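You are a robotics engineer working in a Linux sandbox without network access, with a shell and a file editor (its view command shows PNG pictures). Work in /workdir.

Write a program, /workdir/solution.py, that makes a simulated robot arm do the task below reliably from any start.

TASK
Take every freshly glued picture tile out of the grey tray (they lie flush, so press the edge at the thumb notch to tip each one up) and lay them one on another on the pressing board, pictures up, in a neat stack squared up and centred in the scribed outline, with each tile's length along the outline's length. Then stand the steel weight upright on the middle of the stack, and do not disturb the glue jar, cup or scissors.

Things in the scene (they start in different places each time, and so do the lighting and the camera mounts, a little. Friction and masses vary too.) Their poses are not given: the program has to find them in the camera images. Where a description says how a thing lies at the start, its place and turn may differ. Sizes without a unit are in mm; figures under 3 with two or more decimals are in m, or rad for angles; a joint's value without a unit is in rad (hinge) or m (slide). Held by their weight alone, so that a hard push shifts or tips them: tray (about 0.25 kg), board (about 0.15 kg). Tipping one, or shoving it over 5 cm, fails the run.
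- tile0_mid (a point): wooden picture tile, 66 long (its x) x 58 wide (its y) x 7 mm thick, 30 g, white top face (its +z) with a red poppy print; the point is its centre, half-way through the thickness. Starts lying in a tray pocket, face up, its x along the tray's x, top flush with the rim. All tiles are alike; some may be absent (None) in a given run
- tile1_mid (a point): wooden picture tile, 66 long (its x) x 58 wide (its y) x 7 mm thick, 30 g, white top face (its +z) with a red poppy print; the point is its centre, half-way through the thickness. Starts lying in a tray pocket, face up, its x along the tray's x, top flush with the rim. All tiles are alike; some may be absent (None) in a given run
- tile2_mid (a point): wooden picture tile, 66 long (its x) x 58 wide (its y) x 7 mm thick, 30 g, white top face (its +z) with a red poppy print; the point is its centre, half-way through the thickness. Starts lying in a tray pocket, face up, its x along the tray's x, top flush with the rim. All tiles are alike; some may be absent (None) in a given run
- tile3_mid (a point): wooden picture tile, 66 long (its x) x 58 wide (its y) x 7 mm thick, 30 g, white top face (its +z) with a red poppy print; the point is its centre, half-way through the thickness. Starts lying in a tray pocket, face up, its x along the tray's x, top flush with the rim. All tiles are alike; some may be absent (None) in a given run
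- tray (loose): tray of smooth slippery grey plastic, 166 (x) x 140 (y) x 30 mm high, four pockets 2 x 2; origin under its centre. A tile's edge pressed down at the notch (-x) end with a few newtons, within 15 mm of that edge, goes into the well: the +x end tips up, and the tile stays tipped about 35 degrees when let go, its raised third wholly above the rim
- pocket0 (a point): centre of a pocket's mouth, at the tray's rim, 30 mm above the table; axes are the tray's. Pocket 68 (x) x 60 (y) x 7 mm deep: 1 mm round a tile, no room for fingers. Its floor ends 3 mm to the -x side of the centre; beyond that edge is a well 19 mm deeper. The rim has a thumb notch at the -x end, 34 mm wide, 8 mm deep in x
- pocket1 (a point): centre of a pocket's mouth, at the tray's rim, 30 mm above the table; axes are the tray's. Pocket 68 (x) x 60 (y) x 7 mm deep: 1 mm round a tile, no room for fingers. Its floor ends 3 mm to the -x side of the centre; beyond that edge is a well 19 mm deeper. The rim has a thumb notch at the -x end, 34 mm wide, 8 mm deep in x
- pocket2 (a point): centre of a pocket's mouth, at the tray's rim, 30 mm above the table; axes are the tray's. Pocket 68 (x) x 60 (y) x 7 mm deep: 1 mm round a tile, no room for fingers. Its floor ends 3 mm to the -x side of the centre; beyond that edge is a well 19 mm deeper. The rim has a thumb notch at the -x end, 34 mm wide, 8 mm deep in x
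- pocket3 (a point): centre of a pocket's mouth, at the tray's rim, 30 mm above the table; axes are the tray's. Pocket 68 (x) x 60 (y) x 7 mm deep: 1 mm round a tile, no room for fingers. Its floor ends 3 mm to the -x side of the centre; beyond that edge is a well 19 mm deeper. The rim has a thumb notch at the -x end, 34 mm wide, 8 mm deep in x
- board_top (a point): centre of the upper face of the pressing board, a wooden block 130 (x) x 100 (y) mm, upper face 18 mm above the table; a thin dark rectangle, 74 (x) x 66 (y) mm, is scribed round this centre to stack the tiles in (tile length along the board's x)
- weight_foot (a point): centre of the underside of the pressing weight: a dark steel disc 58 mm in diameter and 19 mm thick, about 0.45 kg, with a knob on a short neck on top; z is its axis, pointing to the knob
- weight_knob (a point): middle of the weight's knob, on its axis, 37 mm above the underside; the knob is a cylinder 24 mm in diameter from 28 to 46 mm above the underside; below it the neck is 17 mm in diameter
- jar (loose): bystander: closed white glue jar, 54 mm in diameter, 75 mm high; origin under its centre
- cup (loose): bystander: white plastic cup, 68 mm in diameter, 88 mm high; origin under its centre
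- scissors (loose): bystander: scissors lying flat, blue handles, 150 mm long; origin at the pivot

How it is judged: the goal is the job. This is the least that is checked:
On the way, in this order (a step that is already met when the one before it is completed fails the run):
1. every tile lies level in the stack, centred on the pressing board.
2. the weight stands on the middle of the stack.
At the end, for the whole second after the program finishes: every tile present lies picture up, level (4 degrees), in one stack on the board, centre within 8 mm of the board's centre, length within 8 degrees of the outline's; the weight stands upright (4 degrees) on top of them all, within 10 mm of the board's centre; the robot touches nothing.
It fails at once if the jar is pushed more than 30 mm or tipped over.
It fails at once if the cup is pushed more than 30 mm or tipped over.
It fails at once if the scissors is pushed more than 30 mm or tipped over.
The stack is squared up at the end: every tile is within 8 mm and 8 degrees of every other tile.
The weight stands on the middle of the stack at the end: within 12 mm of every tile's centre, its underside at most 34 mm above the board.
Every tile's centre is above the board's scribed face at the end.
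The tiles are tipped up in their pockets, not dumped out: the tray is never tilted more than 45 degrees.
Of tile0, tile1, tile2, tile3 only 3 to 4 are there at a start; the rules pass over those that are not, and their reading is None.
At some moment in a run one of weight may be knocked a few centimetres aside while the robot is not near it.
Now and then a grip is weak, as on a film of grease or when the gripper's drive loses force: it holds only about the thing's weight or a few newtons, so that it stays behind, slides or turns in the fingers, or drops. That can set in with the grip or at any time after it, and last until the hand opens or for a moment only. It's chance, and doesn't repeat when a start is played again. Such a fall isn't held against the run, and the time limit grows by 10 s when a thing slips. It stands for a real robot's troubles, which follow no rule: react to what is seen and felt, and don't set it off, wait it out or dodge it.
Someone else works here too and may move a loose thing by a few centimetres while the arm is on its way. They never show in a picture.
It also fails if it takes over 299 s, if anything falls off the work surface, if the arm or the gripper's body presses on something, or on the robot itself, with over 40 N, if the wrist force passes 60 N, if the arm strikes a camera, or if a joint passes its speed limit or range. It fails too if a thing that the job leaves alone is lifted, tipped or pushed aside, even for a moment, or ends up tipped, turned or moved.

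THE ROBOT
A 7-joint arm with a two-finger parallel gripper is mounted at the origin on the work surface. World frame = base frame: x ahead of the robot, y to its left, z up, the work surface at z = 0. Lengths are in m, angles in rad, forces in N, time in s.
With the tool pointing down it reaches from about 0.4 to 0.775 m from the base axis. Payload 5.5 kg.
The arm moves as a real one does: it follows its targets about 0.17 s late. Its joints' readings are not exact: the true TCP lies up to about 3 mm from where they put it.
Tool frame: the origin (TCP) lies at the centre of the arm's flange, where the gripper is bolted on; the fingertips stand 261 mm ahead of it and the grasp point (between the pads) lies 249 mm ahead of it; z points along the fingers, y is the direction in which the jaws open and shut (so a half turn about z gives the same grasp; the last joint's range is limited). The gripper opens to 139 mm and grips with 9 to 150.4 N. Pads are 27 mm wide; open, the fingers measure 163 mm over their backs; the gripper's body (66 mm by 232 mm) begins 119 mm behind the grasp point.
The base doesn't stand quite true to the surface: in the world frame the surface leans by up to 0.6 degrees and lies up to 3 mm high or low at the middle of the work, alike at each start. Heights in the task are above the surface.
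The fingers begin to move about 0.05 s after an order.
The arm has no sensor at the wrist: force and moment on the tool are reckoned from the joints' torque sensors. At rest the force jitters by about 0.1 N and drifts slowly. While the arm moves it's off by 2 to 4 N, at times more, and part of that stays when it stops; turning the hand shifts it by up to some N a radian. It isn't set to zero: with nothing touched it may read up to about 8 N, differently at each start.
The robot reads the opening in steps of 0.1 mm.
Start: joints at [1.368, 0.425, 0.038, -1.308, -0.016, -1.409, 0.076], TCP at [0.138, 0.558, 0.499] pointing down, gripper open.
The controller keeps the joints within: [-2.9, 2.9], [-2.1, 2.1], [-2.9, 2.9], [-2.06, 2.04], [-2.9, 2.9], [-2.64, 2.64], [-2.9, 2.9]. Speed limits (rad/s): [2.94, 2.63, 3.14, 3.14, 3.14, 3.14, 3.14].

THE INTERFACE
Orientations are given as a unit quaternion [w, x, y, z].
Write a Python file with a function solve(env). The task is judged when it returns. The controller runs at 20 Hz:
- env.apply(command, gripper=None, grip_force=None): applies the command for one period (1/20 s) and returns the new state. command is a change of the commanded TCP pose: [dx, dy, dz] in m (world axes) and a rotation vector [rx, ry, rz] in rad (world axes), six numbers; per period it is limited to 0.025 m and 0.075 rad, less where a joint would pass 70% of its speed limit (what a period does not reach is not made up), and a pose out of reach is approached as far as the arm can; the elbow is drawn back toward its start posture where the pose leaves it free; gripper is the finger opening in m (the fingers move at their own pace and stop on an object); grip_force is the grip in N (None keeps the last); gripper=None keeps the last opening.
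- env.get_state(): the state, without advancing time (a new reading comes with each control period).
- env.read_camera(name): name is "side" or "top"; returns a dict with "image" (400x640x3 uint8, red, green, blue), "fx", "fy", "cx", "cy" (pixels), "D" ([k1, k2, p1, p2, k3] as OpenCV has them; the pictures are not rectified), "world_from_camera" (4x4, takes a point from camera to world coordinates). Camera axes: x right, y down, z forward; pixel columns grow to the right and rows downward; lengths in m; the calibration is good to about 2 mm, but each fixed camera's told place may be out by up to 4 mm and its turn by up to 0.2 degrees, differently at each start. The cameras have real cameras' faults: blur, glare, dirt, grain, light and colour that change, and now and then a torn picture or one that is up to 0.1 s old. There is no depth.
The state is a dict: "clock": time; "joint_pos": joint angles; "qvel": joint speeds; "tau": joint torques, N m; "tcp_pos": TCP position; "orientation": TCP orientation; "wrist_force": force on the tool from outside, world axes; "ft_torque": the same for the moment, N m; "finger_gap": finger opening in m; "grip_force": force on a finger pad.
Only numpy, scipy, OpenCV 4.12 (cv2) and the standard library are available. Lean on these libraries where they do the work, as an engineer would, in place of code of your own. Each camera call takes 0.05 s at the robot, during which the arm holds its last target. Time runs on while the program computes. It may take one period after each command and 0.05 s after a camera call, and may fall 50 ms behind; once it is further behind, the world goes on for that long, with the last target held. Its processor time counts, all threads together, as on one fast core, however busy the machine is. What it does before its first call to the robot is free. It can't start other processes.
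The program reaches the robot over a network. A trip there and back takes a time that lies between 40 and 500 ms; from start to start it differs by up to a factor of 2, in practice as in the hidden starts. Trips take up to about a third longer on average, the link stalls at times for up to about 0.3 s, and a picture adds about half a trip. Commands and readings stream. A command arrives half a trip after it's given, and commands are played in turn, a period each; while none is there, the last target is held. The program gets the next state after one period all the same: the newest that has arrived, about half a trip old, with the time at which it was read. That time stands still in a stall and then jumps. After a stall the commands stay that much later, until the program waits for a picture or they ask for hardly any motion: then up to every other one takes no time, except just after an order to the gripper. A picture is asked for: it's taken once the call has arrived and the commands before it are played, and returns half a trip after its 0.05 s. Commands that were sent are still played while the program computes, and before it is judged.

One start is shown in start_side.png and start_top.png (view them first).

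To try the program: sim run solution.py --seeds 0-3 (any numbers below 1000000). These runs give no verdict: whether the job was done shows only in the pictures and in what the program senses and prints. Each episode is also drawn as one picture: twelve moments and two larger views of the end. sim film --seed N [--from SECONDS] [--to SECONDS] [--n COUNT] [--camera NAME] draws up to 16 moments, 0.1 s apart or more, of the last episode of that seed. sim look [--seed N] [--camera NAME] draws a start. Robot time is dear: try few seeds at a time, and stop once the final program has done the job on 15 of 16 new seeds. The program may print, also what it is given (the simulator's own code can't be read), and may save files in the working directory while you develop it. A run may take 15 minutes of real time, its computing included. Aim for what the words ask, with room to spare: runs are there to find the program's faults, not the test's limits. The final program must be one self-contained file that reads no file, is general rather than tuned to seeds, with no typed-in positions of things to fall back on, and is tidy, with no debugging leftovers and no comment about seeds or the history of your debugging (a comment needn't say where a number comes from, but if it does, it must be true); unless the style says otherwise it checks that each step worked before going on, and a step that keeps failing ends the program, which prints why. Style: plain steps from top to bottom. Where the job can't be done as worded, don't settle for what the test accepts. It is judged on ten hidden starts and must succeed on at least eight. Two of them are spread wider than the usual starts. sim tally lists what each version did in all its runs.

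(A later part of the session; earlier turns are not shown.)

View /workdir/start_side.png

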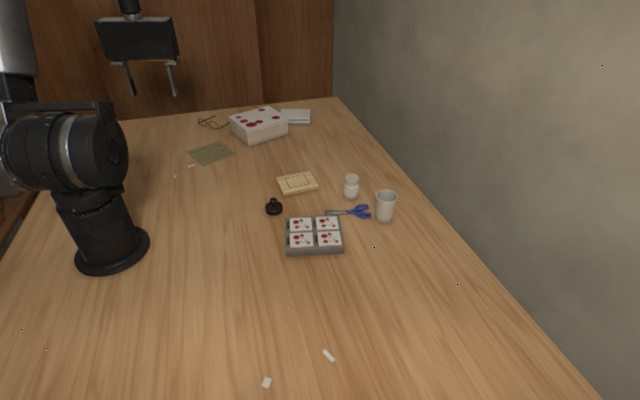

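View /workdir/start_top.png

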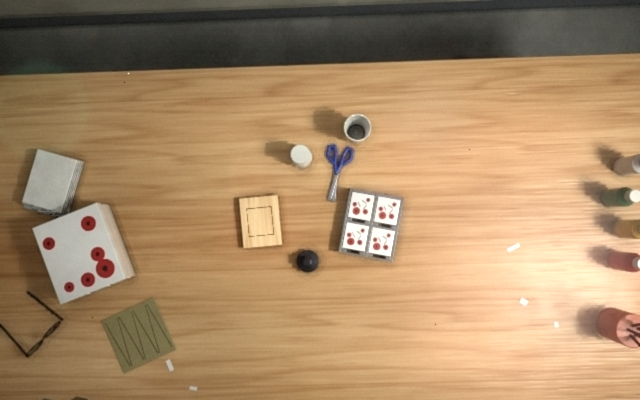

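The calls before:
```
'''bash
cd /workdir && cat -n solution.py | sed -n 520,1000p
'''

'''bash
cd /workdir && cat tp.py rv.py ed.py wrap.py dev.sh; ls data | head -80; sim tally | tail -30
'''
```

```text
   520	        things = self.obstacles() + [(tile.pose, TILE) for tile in self.tiles]
   521	        things.append((self.weight, np.full(2, 0.05)))      # it may get knocked aside
   522	        room = np.min([pose.distance(spots, half) for pose, half in things], axis=0)
   523	        way = sum(np.linalg.norm(spots - pose.xy, axis=1) for pose in (self.tray, self.board))
   524	        return spots[np.argmax(np.minimum(room, 0.11) - 0.08 * way - 0.1 * spots[:, 0])]
   525	
   526	
   527	# ----------------------------------------------------------------------------------------- arm
   528	
   529	class Arm:
   530	    """Moves the point midway between the fingertips, in the robot's coordinates."""
   531	
   532	    def __init__(self, env):
   533	        self.env, self.state = env, env.get_state()
   534	        self.tip, self.rotation = self.measured()
   535	        self.idle_force = self.force
   536	        self.held = None        # the finger gap while something is held
   537	
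   538	    @property
   539	    def force(self):
   540	        return self.state["wrist_force"][2]
   541	
   542	    @property
   543	    def holds_weight(self):
   544	        return self.held < 2 * KNOB_WIDTH
   545	
   546	    def measured(self):
   547	        rotation = Rotation.from_quat(np.roll(self.state["orientation"], -1))
   548	        return self.state["tcp_pos"] + rotation.apply(FINGER_LENGTH * UP), rotation
   549	
   550	    def step(self, tip=None, rotation=None, opening=None):
   551	        """One control period."""
   552	        tip = self.tip if tip is None else tip
   553	        rotation = self.rotation if rotation is None else rotation
   554	        shift = tip - self.tip - rotation.apply(FINGER_LENGTH * UP) + self.rotation.apply(FINGER_LENGTH * UP)
   555	        command = np.concatenate([shift, (rotation * self.rotation.inv()).as_rotvec()])
   556	        self.state = self.env.apply(command, opening, None if opening is None else GRIP_FORCE)
   557	        self.tip, self.rotation = tip, rotation
   558	        if self.held and self.state["finger_gap"] < self.held - 0.007:
   559	            self.held = None
   560	            raise Retry("it slipped out of the fingers")
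   561	
   562	    def move(self, tip, rotation=None, speed=0.28, via=None):
   563	        """Glide to a pose at a mean `speed`, straight or in a curve that bends towards `via`."""
   564	        start, first, tip = self.tip, self.rotation, np.asarray(tip, float)
   565	        via = (start + tip) / 2 if via is None else via
   566	        turn = np.zeros(3) if rotation is None else (rotation * first.inv()).as_rotvec()
   567	        swing = np.linalg.norm((Rotation.from_rotvec(turn) * first).apply(UP) - first.apply(UP))
   568	        length = np.linalg.norm(via - start) + np.linalg.norm(tip - via) + FINGER_LENGTH * swing
   569	        seconds = max(length / speed, 2 * np.sqrt(length), np.linalg.norm(turn) / 0.85, 0.1)
   570	        for u in (1 - np.cos(np.linspace(0, np.pi, int(seconds * 20) + 2)[1:])) / 2:
   571	            self.step((1 - u) ** 2 * start + 2 * u * (1 - u) * via + u ** 2 * tip,
   572	                      Rotation.from_rotvec(u * turn) * first)
   573	
   574	    def move_to_height(self, z, speed=0.15):
   575	        self.move([*self.tip[:2], z], speed=speed)
   576	
   577	    def wait_until_steady(self, read, tolerance, ready):
   578	        """Wait until a reading has stopped changing and `ready` holds, or has not done so for 1.5 s."""
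   579	        history = []
   580	        for _ in range(120):
   581	            self.step()
   582	            history.append((self.state["clock"], read()))
   583	            now, value = history[-1]
   584	            older = [v for t, v in history if t <= now - 0.095]
   585	            steady = older and np.linalg.norm(value - older[-1]) < tolerance
   586	            if (ready() or now - history[0][0] > 1.5) and steady:
   587	                break
   588	
   589	    def settle(self, tolerance=0.0005):
   590	        """Wait for the arm to arrive, and make up for motion that the controller left out."""
   591	        def arrived():
   592	            tip, rotation = self.measured()
   593	            if self.force - self.idle_force > BUMP_FORCE:
   594	                self.move_to_height(tip[2] + 0.005)
   595	                raise Retry("the hand has bumped into something")
   596	            turn = (rotation * self.rotation.inv()).magnitude()
   597	            return np.linalg.norm(tip - self.tip) < 0.0015 and turn < 0.01
   598	
   599	        for _ in range(3):
   600	            self.wait_until_steady(lambda: self.measured()[0], tolerance, arrived)
   601	            if arrived():
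   602	                return
   603	            target = self.tip, self.rotation
   604	            self.tip, self.rotation = self.measured()
   605	            self.move(*target)
   606	        raise Retry("the arm does not get there")
   607	
   608	    def feel_down(self, lowest, lead=TOUCH_LEAD):
   609	        """Creep down to a touch and back off a little; returns the touch's height or None.
   610	
   611	        The target never leads the last reading by more than `lead`, which bounds the force
   612	        however late the readings come.
   613	        """
   614	        self.settle(0.0002)
   615	        lag = self.measured()[0][2] - self.tip[2]
   616	        lag -= np.clip(lag, -0.0007, 0.0007)        # this much is only the joints' friction
   617	        untouched = self.force
   618	        for _ in range(400):
   619	            z = self.measured()[0][2] - lag
   620	            if self.force - untouched > TOUCH_FORCE:
   621	                self.step(np.append(self.tip[:2], z + BACK_OFF))
   622	                self.wait_until_steady(lambda: self.measured()[0], 0.0005, lambda: self.force < untouched + 3)
   623	                return z
   624	            if z < lowest + 0.0008:
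   625	                return None
   626	            self.step(np.append(self.tip[:2], min(max(z - lead, lowest), self.tip[2])))
   627	        raise Retry("the hand is stuck on its way down")
   628	
   629	    def grip(self, narrowest, widest):
   630	        """Close on something whose width lies in the given range."""
   631	        before = self.state["finger_gap"]
   632	        self.step(opening=narrowest - 0.012)
   633	        self.wait_until_steady(lambda: self.state["finger_gap"], 0.0003,
   634	                               lambda: self.state["finger_gap"] < min(before - 0.002, widest))
   635	        gap = self.state["finger_gap"]
   636	        if not narrowest < gap < widest:
   637	            raise Retry(f"the fingers closed to {gap * 1000:.0f} mm")
   638	        self.held = gap
   639	
   640	    def release(self):
   641	        gap, self.held = self.state["finger_gap"], None
   642	        self.step(opening=gap + 0.018)
   643	        self.wait_until_steady(lambda: self.state["finger_gap"], 0.002,
   644	                               lambda: self.state["finger_gap"] > gap + 0.012)
   645	
   646	    def park(self):
   647	        if self.tip[2] < SAFE_HEIGHT:
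   648	            self.move_to_height(SAFE_HEIGHT, 0.25)
   649	        self.move(PARK, hand_rotation(0))
   650	        self.idle_force = self.force
   651	
   652	    def finger_boxes(self):
   653	        """Corners of each finger and of what they hold, as bodies that can block the view."""
   654	        inner = self.state["finger_gap"] / 2
   655	        boxes = [((-0.02, side * (inner - 0.006), -0.14), (0.02, side * (inner + 0.02), 0.008))
   656	                 for side in (-1, 1)]
   657	        if self.held:
   658	            boxes.append(((-0.04, -0.036, -0.03), (0.04, 0.036, 0.03 if self.holds_weight else 0.008)))
   659	        return [self.tip + self.rotation.apply(box_corners(*box)) for box in boxes]
   660	
   661	
   662	# ------------------------------------------------------------------------------------- the job
   663	
   664	class Job:
   665	    def __init__(self, env):
   666	        self.arm, self.scene = Arm(env), Scene(env)
   667	        self.table = Correction(0.0)            # the table's height as the arm feels it
   668	        self.offset = Correction(np.zeros(2))   # from the camera's x, y to the arm's
   669	        self.released = None                    # where the arm let go of a tile since the last look
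   670	        self.nudged = None                      # the tray, and the grip in it, since the last look
   671	        self.insets = deque([0.014, 0.010, 0.018])      # how far from a tile's edge to press
   672	        self.pressed = False                    # a press has been made and no tile lifted out since
   673	        self.tries = Counter()
   674	
   675	    def for_arm(self, xy, z):
   676	        return np.append(xy + self.offset.at(xy), z + self.table.at(xy))
   677	
   678	    def doubt(self, xy):
   679	        """How far the table's height may be off here."""
   680	        return min([0.009, *(0.0012 + 0.018 * self.table.gaps(xy))])
   681	
   682	    def look(self, first=False):
   683	        self.arm.park()
   684	        for tries_left in (2, 1, 0):
   685	            try:
   686	                self.scene.survey() if first else self.scene.look()
   687	                break
   688	            except Retry as why:
   689	                if not tries_left:
   690	                    raise GiveUp(why)
   691	        self.learn_offset()
   692	
   693	    def correct_offset(self, xy, yaw, offset):
   694	        """Adopt that part of a measured offset which lies along jaws that had the heading `yaw`."""
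   695	        jaws, known = turned([0, 1], yaw), self.offset.at(xy)
   696	        if abs((offset - known) @ jaws) < 0.012:
   697	            self.offset.note(xy, known + ((offset - known) @ jaws) * jaws)
   698	
   699	    def learn_offset(self):
   700	        """The jaws centre what they close on, so where it is seen next shows the camera's error."""
   701	        if self.released:
   702	            for pose, state in self.scene.tiles:
   703	                if state in ("flat", "stacked") and np.linalg.norm(self.released.xy - pose.xy) < 0.025 \
   704	                        and abs(half_turn(pose.yaw - self.released.yaw)) < 4 * DEG:
   705	                    self.correct_offset(pose.xy, self.released.yaw, self.released.xy - pose.xy)
   706	        if self.nudged:
   707	            (tray, seen, gripped), now = self.nudged, self.scene.tray
   708	            seen_now = now.xy + turned(seen - tray.xy, now.yaw - tray.yaw)
   709	            self.correct_offset(now.xy, tray.yaw, gripped - seen_now)
   710	        self.released = self.nudged = None
   711	
   712	    def glance(self, pose, half):
   713	        """Where a thing under the hand is now, by the side camera; `pose` itself if it has not moved."""
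   714	        self.arm.settle(0.002)
   715	        level = Pose(*pose[:4])
   716	        pattern = self.scene.side.cut_out("edges", level, half)
   717	        for _ in range(2):
   718	            view = self.scene.photograph("side", 1)
   719	            for corners in self.arm.finger_boxes():
   720	                view.blank(corners - (self.for_arm(pose.xy, 0) - [*pose.xy, 0]))
   721	            found, match = follow({view: pattern}, level)
   722	            if np.linalg.norm(found.xy - pose.xy) < 0.004 or match < view.match(pattern, level) + 0.1:
   723	                return pose
   724	        return found
   725	
   726	    def approach(self, tip, rotation, opening, thing, half):
   727	        """Bring the open hand over a thing and make sure that it is still there."""
   728	        self.arm.step(opening=opening)
   729	        self.arm.move([*tip[:2], max(tip[2], SAFE_HEIGHT)], rotation)
   730	        if tip[2] < SAFE_HEIGHT:
   731	            self.arm.move(tip)
   732	        if self.glance(thing, half) is not thing:
   733	            raise Retry("it has been moved")
   734	
   735	    def feel_for(self, xy, z, start, overrun=0.002):
   736	        """Feel down from `start` above height z; returns how far above z the touch came, or None."""
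   737	        expected, doubt = self.for_arm(xy, z)[2], self.doubt(xy)
   738	        self.arm.move_to_height(expected + start + doubt)
   739	        touch = self.arm.feel_down(expected - doubt - overrun)
   740	        if touch is not None and abs(touch - expected) < doubt + 0.001:
   741	            self.table.note(xy, touch - z)
   742	        return None if touch is None else touch - expected
   743	
   744	    def carry(self, xy, rotation, hang, clearance):
   745	        """Lift a held thing that reaches `hang` below the fingertips and take it, low, to above xy."""
   746	        start, goal = self.arm.tip[:2], self.for_arm(xy, 0)[:2]
   747	        far = max(start, goal, key=lambda point: point[0])
   748	        via = np.array([min(start[0], goal[0]), far[1]])      # keep to the robot's side of the table
   749	        u = np.linspace(0, 1, 30)[:, None]
   750	        path = (1 - u) ** 2 * start + 2 * u * (1 - u) * via + u ** 2 * goal
   751	        height = max(self.scene.height_near(path, 0.06, not self.arm.holds_weight), 0.015) + clearance + hang
   752	        z = max(self.for_arm(point, height)[2] for point in (start, goal))
   753	        self.arm.move_to_height(max(z, self.arm.tip[2] + 0.005), 0.08)
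   754	        self.arm.settle(0.002)
   755	        self.arm.move([*goal, self.arm.tip[2]], rotation, 0.2, np.append(via, self.arm.tip[2]))
   756	
   757	    def carry_to_board(self, hang, clearance, grip=Pose(0, 0, 0)):
   758	        """Bring a thing, held at `grip` in its own frame, over the board's middle, even if that moves."""
   759	        def hand_over(board):
   760	            yaw = half_turn(board.yaw + grip.yaw)
   761	            return board.xy + turned(grip.xy, yaw - grip.yaw), hand_rotation(yaw)
   762	
   763	        self.carry(*hand_over(self.scene.board), hang, clearance)
   764	        board = self.scene.board = self.glance(self.scene.board, BOARD)
   765	        xy, rotation = hand_over(board)
   766	        self.arm.move([*self.for_arm(xy, 0)[:2], self.arm.tip[2]], rotation)
   767	        return board
   768	
   769	    def feel_tray(self):
   770	        """Touch the cross between the pockets to learn the height of the rim."""
   771	        tray = self.scene.tray
   772	        self.approach(self.for_arm(tray.xy, 0.08), hand_rotation(tray.yaw), 0.002, tray, TRAY)
   773	        if self.feel_for(tray.xy, TRAY_TOP, 0.0) is None:
   774	            raise Retry("the tray is not felt")
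   775	        self.arm.move_to_height(SAFE_HEIGHT)
   776	
   777	    def tip_up(self, tile):
   778	        """Press a tile's notch end with one finger; the lean keeps the other one clear of everything."""
   779	        if self.doubt(self.scene.tray.xy) > 0.003:
   780	            self.feel_tray()
   781	        if self.pressed:        # the last press did not work: try further in or out
   782	            self.insets.rotate(-1)
   783	        opening, lean = 0.12, 15 * DEG
   784	        spot = tile.xy + turned([self.insets[0] - TILE[0], 0], tile.yaw)
   785	        side = 1 if np.arctan2(tile.y, tile.x) > tile.yaw else -1
   786	        rotation = hand_rotation(tile.yaw, lean, side * np.pi / 2)
   787	        rim = self.for_arm(spot, TRAY_TOP) - rotation.apply([0, side * (opening / 2 + FINGER_THICK), 0])
   788	        self.pressed = False
   789	        self.approach(rim + 0.035 * UP, rotation, opening, self.scene.tray, TRAY)
   790	        self.arm.move(rim + 0.0005 * UP)
   791	        self.arm.feel_down(rim[2] - 0.016, lead=0.002)
   792	        self.pressed = True
   793	
   794	    def choose_grip(self, tile):
   795	        """The best grip on a tile's sides: heading, centre, fingertip height, height below them, width."""
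   796	        options = []
   797	        for quarter in (0, 1):
   798	            reach, width = TILE[quarter], 2 * TILE[1 - quarter]
   799	            along, across = tile.rotation.as_matrix().T[[quarter, 1 - quarter]]
   800	            yaw = half_turn(np.arctan2(across[1], across[0]) + np.pi / 2)
   801	            pads = grid((PAD_WIDTH / 2, 0.01), 0.005).reshape(-1, 3)[:, :2]
   802	            pads = turned(np.concatenate([pads + [0, side * (width / 2 + 0.011)] for side in (-1, 1)]), yaw)
   803	            for shift in np.arange(-0.024, 0.025, 0.002):
   804	                centre = tile[:3] + shift * along
   805	                floor = self.scene.height_near(centre[:2] + pads, 0.003)
   806	                span = PAD_WIDTH / 2 / np.hypot(*along[:2])
   807	                ends = np.clip([shift - span, shift + span], -reach, reach)
   808	                depth = tile.z + max(ends * along[2]) - floor
   809	                merit = min(depth, 0.018) - 0.1 * abs(shift) - 0.05 * abs(across[2]) - 0.001 * quarter
   810	                options.append((merit, yaw, centre[:2], max(floor, centre[2] - 0.016), floor, width))
   811	        return max(options, key=lambda option: option[0])[1:]
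   812	
   813	    def pick_tile(self, tile):
   814	        """Grip a tile; returns the hand's place and heading, and the tile's corners in the hand's frame."""
   815	        yaw, xy, z, floor, width = self.choose_grip(tile)
   816	        level = tile.tilt < LEVEL_TOLERANCE
   817	        if level:
   818	            z = max(z, tile.z - TILE_THICK)
   819	        rotation, opening = hand_rotation(yaw), width + (0.018 if self.offset.samples else 0.026)
   820	        self.approach(self.for_arm(xy, tile.z + 0.06), rotation, opening, tile, TILE)
   821	        doubt = self.doubt(xy)
   822	        start = z + (TILE_THICK if level else 0.004)
   823	        if z < floor + 0.001 and floor != TRAY_TOP and doubt > 0.002:      # the tray has holes
   824	            self.feel_for(xy, floor, start - floor)
   825	        else:
   826	            z = max(z, floor + doubt - 0.001)
   827	            self.arm.move_to_height(self.for_arm(xy, start + doubt)[2])
   828	            self.arm.feel_down(self.for_arm(xy, z + 0.0005)[2])
   829	        self.arm.grip(width - 0.004, width + 0.006)
   830	        if tile.pitch == TIPPED_PITCH:      # still in its pocket, so the tray goes along with it
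   831	            self.nudged = self.scene.tray, xy, self.arm.tip[:2]
   832	        corners = tile.place(box_corners([*-TILE, -TILE_THICK], [*TILE, 0]))
   833	        return Pose(*xy, z, yaw), rotation.inv().apply(corners - [*xy, z + 0.001])
   834	
   835	    def lay_down(self, tile):
   836	        """Lift out a tipped or stray tile and lay it on the table, the hand leaning to level it."""
   837	        spot = self.scene.free_spot()
   838	        hand, corners = self.pick_tile(tile)
   839	        self.pressed = False
   840	        normal = tile.rotation.apply(UP)
   841	        slope = np.arctan2(-normal[:2] @ turned([1, 0], hand.yaw), normal[2])
   842	        heading = half_turn(self.scene.board.yaw)
   843	        rotation = hand_rotation(heading, np.clip(slope - 12 * DEG, 0, 25 * DEG))
   844	        xy = spot - rotation.apply(corners.mean(axis=0))[:2]
   845	        self.carry(xy, rotation, corners[:, 2].max(), 0.01)
   846	        # The fingers stay a tile's thickness up, in case it has slipped and lies under them.
   847	        finger = PAD_WIDTH / 2 * abs(rotation.apply([1, 0, 0])[2]) + TILE_THICK
   848	        z = max(-rotation.apply(corners)[:, 2].min(), finger) + self.doubt(xy)
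   849	        self.arm.move(self.for_arm(xy, z), speed=0.08)
   850	        self.arm.settle(0.002)
   851	        self.arm.release()
   852	        self.released = Pose(*self.for_arm(spot, 0), heading)
   853	
   854	    def stack(self, tile):
   855	        """Take a level tile by its middle and set it on the stack, feeling for the touch."""
   856	        hand, _ = self.pick_tile(tile)
   857	        grip = Pose(*turned(hand.xy - tile.xy, -tile.yaw), 0, hand.yaw - tile.yaw)
   858	        board = self.carry_to_board(0.001, 0.012, grip)
   859	        if self.feel_for(board.xy, self.scene.stack_top + 0.001, TILE_THICK, overrun=TILE_THICK) is None:
   860	            raise Retry("the stack is not felt")
   861	        self.arm.release()
   862	        self.released = Pose(*self.arm.tip, board.yaw + grip.yaw)
   863	
   864	    def move_weight(self, onto_stack):
   865	        """Take the weight by its knob and stand it on the stack, or else out of the way."""
   866	        scene, opening = self.scene, 0.048
   867	        foot, yaw = scene.weight, half_turn(scene.board.yaw)
   868	        doubt = self.doubt(foot.xy)
   869	        fingers = foot.xy + turned(grid((PAD_WIDTH / 2, opening / 2 + FINGER_THICK), 0.005)[..., :2], yaw)
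   870	        hang = max(0.024, scene.height_near(fingers, 0.005, weight=False) - foot.z + 0.004)
   871	        clearance = WEIGHT_TOP - hang - 0.005       # so little that it cannot slip out over the stack
   872	        self.approach(self.for_arm(foot.xy, foot.z + WEIGHT_TOP + 0.04), hand_rotation(yaw), opening,
   873	                      foot._replace(z=foot.z + 0.015), np.full(2, WEIGHT_RADIUS))
   874	        grip = self.for_arm(foot.xy, foot.z + hang)
   875	        self.arm.move(grip + (doubt if onto_stack else 0.02) * UP)      # on the board it may lie tilted
   876	        self.arm.feel_down(grip[2])
   877	        self.arm.grip(KNOB_WIDTH - 0.004, KNOB_WIDTH + 0.01)
   878	        if onto_stack:
   879	            xy, z = self.carry_to_board(hang, clearance).xy, scene.stack_top
   880	        else:
   881	            xy, z = scene.free_spot(), 0
   882	            self.carry(xy, hand_rotation(yaw), hang, clearance)
   883	        felt = self.feel_for(xy, z + hang, 0.004, overrun=0.015)
   884	        self.arm.release()
   885	        if onto_stack and (felt is None or felt < 0.002 - TILE_THICK):
   886	            raise GiveUp("the stack feels too low, so a tile has been lost from sight")
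   887	
   888	    def attempt(self, name, step, *arguments):
   889	        """Do one step, then look at what came of it."""
   890	        self.tries[name, self.scene.stacked] += 1
   891	        if self.tries[name, self.scene.stacked] > TRIES:
   892	            raise GiveUp(f"could not {name} in {TRIES} tries")
   893	        print(f"{self.arm.state['clock']:5.1f} s: {name}")
   894	        try:
   895	            step(*arguments)
   896	        except Retry as why:
   897	            print(f"         {why}")
   898	            self.arm.release()
   899	        self.look()
   900	
   901	
   902	def solve(env):
   903	    job = Job(env)
   904	    scene = job.scene
   905	    try:
   906	        job.look(first=True)
   907	        while not scene.weight_in_place():
   908	            while scene.weight_on_board:
   909	                job.attempt("take the weight off the board", job.move_weight, False)
   910	            while tile := scene.next_tile():
   911	                if tile.state == "pocket":
   912	                    job.attempt("tip up a tile", job.tip_up, tile.pose)
   913	                elif tile.state == "askew":
   914	                    job.attempt("lay a tile level", job.lay_down, tile.pose)
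   915	                else:
   916	                    job.attempt("stack a tile", job.stack, tile.pose)
   917	            job.attempt("stand the weight on the stack", job.move_weight, True)
   918	        print(f"Done: {scene.count} tiles are stacked under the weight.")
   919	    except GiveUp as why:
   920	        job.arm.park()
   921	        print(f"Stopped: {why}.")
```

```text
from rv import *
import sys
ims=[]
for n in (57658,54757):
  F,L=load(n)
  sc=Scene(fk(F,0));sc.survey()
  for i,t in enumerate(times(F)[1:]):
    sc.env=fk(F,t);sc.look();o=[]
    if i in(0,2): ims.append(np.vstack([cv2.resize(np.clip(cv2.getRectSubPix(np.mean([f['image'] for f in sc.env.fr[c]],0).astype('f4'),(90,90),tuple(map(float,v.pixels(np.array([sc.tray[:3]]))[0])))[...,::-1]*255/np.percentile(np.mean([f['image'] for f in sc.env.fr[c]],0),99.5),0,255).astype('u1'),None,fx=5,fy=5,interpolation=cv2.INTER_CUBIC) for c,v in zip(('top','side'),sc.views)]))
    for xy in sc.tray.xy + turned(POCKETS, sc.tray.yaw):
        flush = Pose(*xy, TRAY_TOP, sc.tray.yaw)
        T=sc.tile_in_pocket(xy)
        if T and T.state=='pocket': o.append('flush                    ');continue
        tipped = Pose(*flush.place(np.array([TIPPED_SHIFT, 0, -0.001])), flush.yaw, TIPPED_PITCH)
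        pose = fit(dict.fromkeys(sc.views, TIPPED_PATTERN), tipped, "x y")
        o.append('%s %.2f %.2f %5.1f %5.1f  '%('T' if T else '-',*(v.match(TIPPED_PATTERN,pose) for v in sc.views),*(1e3*turned(pose.xy-tipped.xy,-flush.yaw))))
    print(n,round(t),*o,len(sc.env.fr['top']),round(sc.env.fr['top'][0]['image'].mean()))
cv2.imwrite('z.png',np.hstack(ims))
import pickle,numpy as np,cv2,sys
from solution import *
np.set_printoptions(precision=3,suppress=True,linewidth=150)
def load(n):
    F,L=pickle.load(open('data/r%s.pkl'%n,'rb'))
    for a,b,c in F: c['image']=cv2.copyMakeBorder(cv2.imdecode(c['image'],1),60,20,110,110,cv2.BORDER_REPLICATE)
    return F,L
def crop(f,xy,z=.02,r=50,k=5):
    u,v=View([f],Correction(np.zeros(2))).pixels(np.array([[*xy,z]]))[0].astype(int)
    im=cv2.getRectSubPix(f['image'],(2*r,2*r),(float(u),float(v))).astype(float)
    return cv2.resize(np.clip(im*255/np.percentile(im,99.5),0,255).astype('u1')[...,::-1],None,fx=k,fy=k,interpolation=cv2.INTER_CUBIC)
def at(F,name,t): return [f for n,c,f in F if n==name and c>=t][0]
class Fake:
    def __init__(s,fr): s.fr=fr;s.i={'top':0,'side':0}
    def read_camera(s,n):
        l=s.fr[n]; s.i[n]+=1; return l[(s.i[n]-1)%len(l)]
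def fk(F,t):
    t0=[c for m,c,f in F if m=='top' and c>=t][0]
    return Fake({n:[f for m,c,f in F if m==n and c==t0] for n in('top','side')})
def times(F): return sorted({c for m,c,f in F if m=='top'})
s=open('/workdir/solution.py').read()
def R(a,b):
    global s
    assert s.count(a)==1,(s.count(a),a)
    s=s.replace(a,b)
def between(a,b,new):
    global s
    i=s.index(a);j=s.index(b,i);s=s[:i]+new+s[j:]
def save(): open('/workdir/solution.py','w').write(s)

import pickle, traceback
_L=[];_F=[]
def _w(cls,name,after):
    f=getattr(cls,name)
    def g(self,*a,**k):
        r=f(self,*a,**k); after(self,r,*a); return r
    setattr(cls,name,g)
def _mm(v): return np.round(np.asarray(v,float)*1e3,1).tolist()
def _look(j,r,*a):
    s=j.scene;b=s.board
    _F.append(('look',j.arm.state['clock'],b,s.tray,s.weight,list(map(tuple,s.tiles)),s.top.layers['print'].astype('u1')[:1]))
    t=' '.join('%s(%.0f %.0f %.0f y%.0f p%.0f r%.0f)'%(st[0],*(np.array(p[:3])*1e3),*(np.array(p[3:])/DEG)) if st!='pocket' else 'p' for p,st in s.tiles)
    e=[(_mm(turned(p.xy-b.xy,-b.yaw)),round(float(half_turn(p.yaw-b.yaw)/DEG),1)) for p,st in s.tiles if b.distance(p.xy,BOARD)<0]
    print('   #',t,e,'n%d/%d'%(s.stacked,s.count),'T(%.0f %.0f %.0f %.2f %.2f)'%(s.tray.x*1e3,s.tray.y*1e3,s.tray.yaw/DEG,s.top.match(s.tray_patterns[0],s.tray),s.side.match(s.tray_patterns[1],s.tray)),'B(%.1f %.1f %.1f %.2f)'%(b.x*1e3,b.y*1e3,b.yaw/DEG,s.top.match(s.board_pattern,b)),'W(%.0f %.0f %.0f)'%tuple(np.array(s.weight[:3])*1e3),'off',_mm(j.offset.at(b.xy)),_mm(j.offset.at(s.tray.xy)))
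_w(Job,"look",_look)
_fd=Arm.feel_down
def _feel(self,lowest,**k):
    t=self.state['clock'];z0=self.tip[2];n=len(_L)
    r=_fd(self,lowest,**k)
    _L.append(None)
    print('      feel %.1f->%s (low %.1f) %.1fs'%(z0*1e3,None if r is None else round(r*1e3,1),lowest*1e3,self.state['clock']-t),'' if r is None else [round(s['wrist_force'][2]) for s in self.env.log[-14:]]);return r
Arm.feel_down=_feel
_w(Job,'glance',lambda j,r,p,h: r is p or print('      glance moved',_mm(r.xy-p.xy)))
_T={};_D=[0]
def _tm(cls,name,arm):
    f=getattr(cls,name)
    def g(self,*a,**k):
        t=_T['now']();_D[0]+=1
        try: return f(self,*a,**k)
        finally:
            _D[0]-=1
            if not _D[0]: _T[name]=_T.get(name,0)+_T['now']()-t
    setattr(cls,name,g)
for _n in('move','settle','feel_down','grip','release','park'): _tm(Arm,_n,0)
class _E:
    def __init__(s,e): s.e=e;s.frames=[];s.log=[]
    def get_state(s): return s.e.get_state()
    def apply(s,*a): r=s.e.apply(*a); s.log.append(r); return r
    def read_camera(s,n):
        r=s.e.read_camera(n); s.frames.append((n,s.log[-1]['clock'] if s.log else 0,r)); return r
_solve=solve
def solve(env):
    e=_E(env)
    _T['now']=lambda: len(e.log)/20
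    try: _solve(e)
    finally:
        print({k:round(v) for k,v in _T.items() if k!='now'},'frames',len(e.frames))
        n='/workdir/data/r%d.pkl'%int(e.frames[0][2]['world_from_camera'][0,3]*1e5); print(n)
        pickle.dump(([(a,b,dict(c,image=cv2.imencode('.png',c['image'][60:380,110:530])[1])) for a,b,c in e.frames],e.log),open(n,'wb'))
cd /workdir; cat solution.py wrap.py > dev.py; sim run dev.py --seeds $1
d55963.pkl
d56551.pkl
ex1.pkl
ex2.pkl
g000.pkl
g001.pkl
g004.pkl
r54757.pkl
r57658.pkl
versions 1-5: 8 runs
version 6, dev.py: 1 runs, on seeds 0; peak wrist force 14 N, highest fall 1 mm, largest shift of a thing to be left alone 0 mm
version 7, dev.py: 1 runs, on seeds 0; peak wrist force 32 N, highest fall 6 mm, largest shift of a thing to be left alone 15 mm
version 8, dev.py: 2 runs, on seeds 0-1; peak wrist force 30 N, highest fall 7 mm, largest shift of a thing to be left alone 14 mm
version 9, dev.py: 3 runs, on seeds 105,116,133; peak wrist force 61 N, highest fall 9 mm, largest shift of a thing to be left alone 5 mm
version 10, dev.py: 4 runs, on seeds 116,125,136,150; peak wrist force 32 N, highest fall 5 mm, largest shift of a thing to be left alone 7 mm
version 11, dev.py: 4 runs, on seeds 101,109,113,146; peak wrist force 43 N, highest fall 42 mm, largest shift of a thing to be left alone 8 mm
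version 12, dev.py: 3 runs, on seeds 110,119,126; peak wrist force 68 N, highest fall 12 mm, largest shift of a thing to be left alone 4 mm
version 13, dev.py: 3 runs, on seeds 110,138-139; peak wrist force 36 N, highest fall 23 mm, largest shift of a thing to be left alone 6 mm
version 14, solution.py: 16 runs, on seeds 2000-2015; peak wrist force 72 N, highest fall 10 mm, largest shift of a thing to be left alone 7 mm
version 15, dev.py: 2 runs, on seeds 2012-2013; peak wrist force 73 N, highest fall 6 mm, largest shift of a thing to be left alone 7 mm
version 16, solution.py as it stands: 8 runs, on seeds 2013,3000-3006; peak wrist force 36 N, highest fall 8 mm, largest shift of a thing to be left alone 58 mm
version 17, dev.py: 2 runs, on seeds 3002-3003; peak wrist force 37 N, highest fall 4 mm, largest shift of a thing to be left alone 33 mm
```

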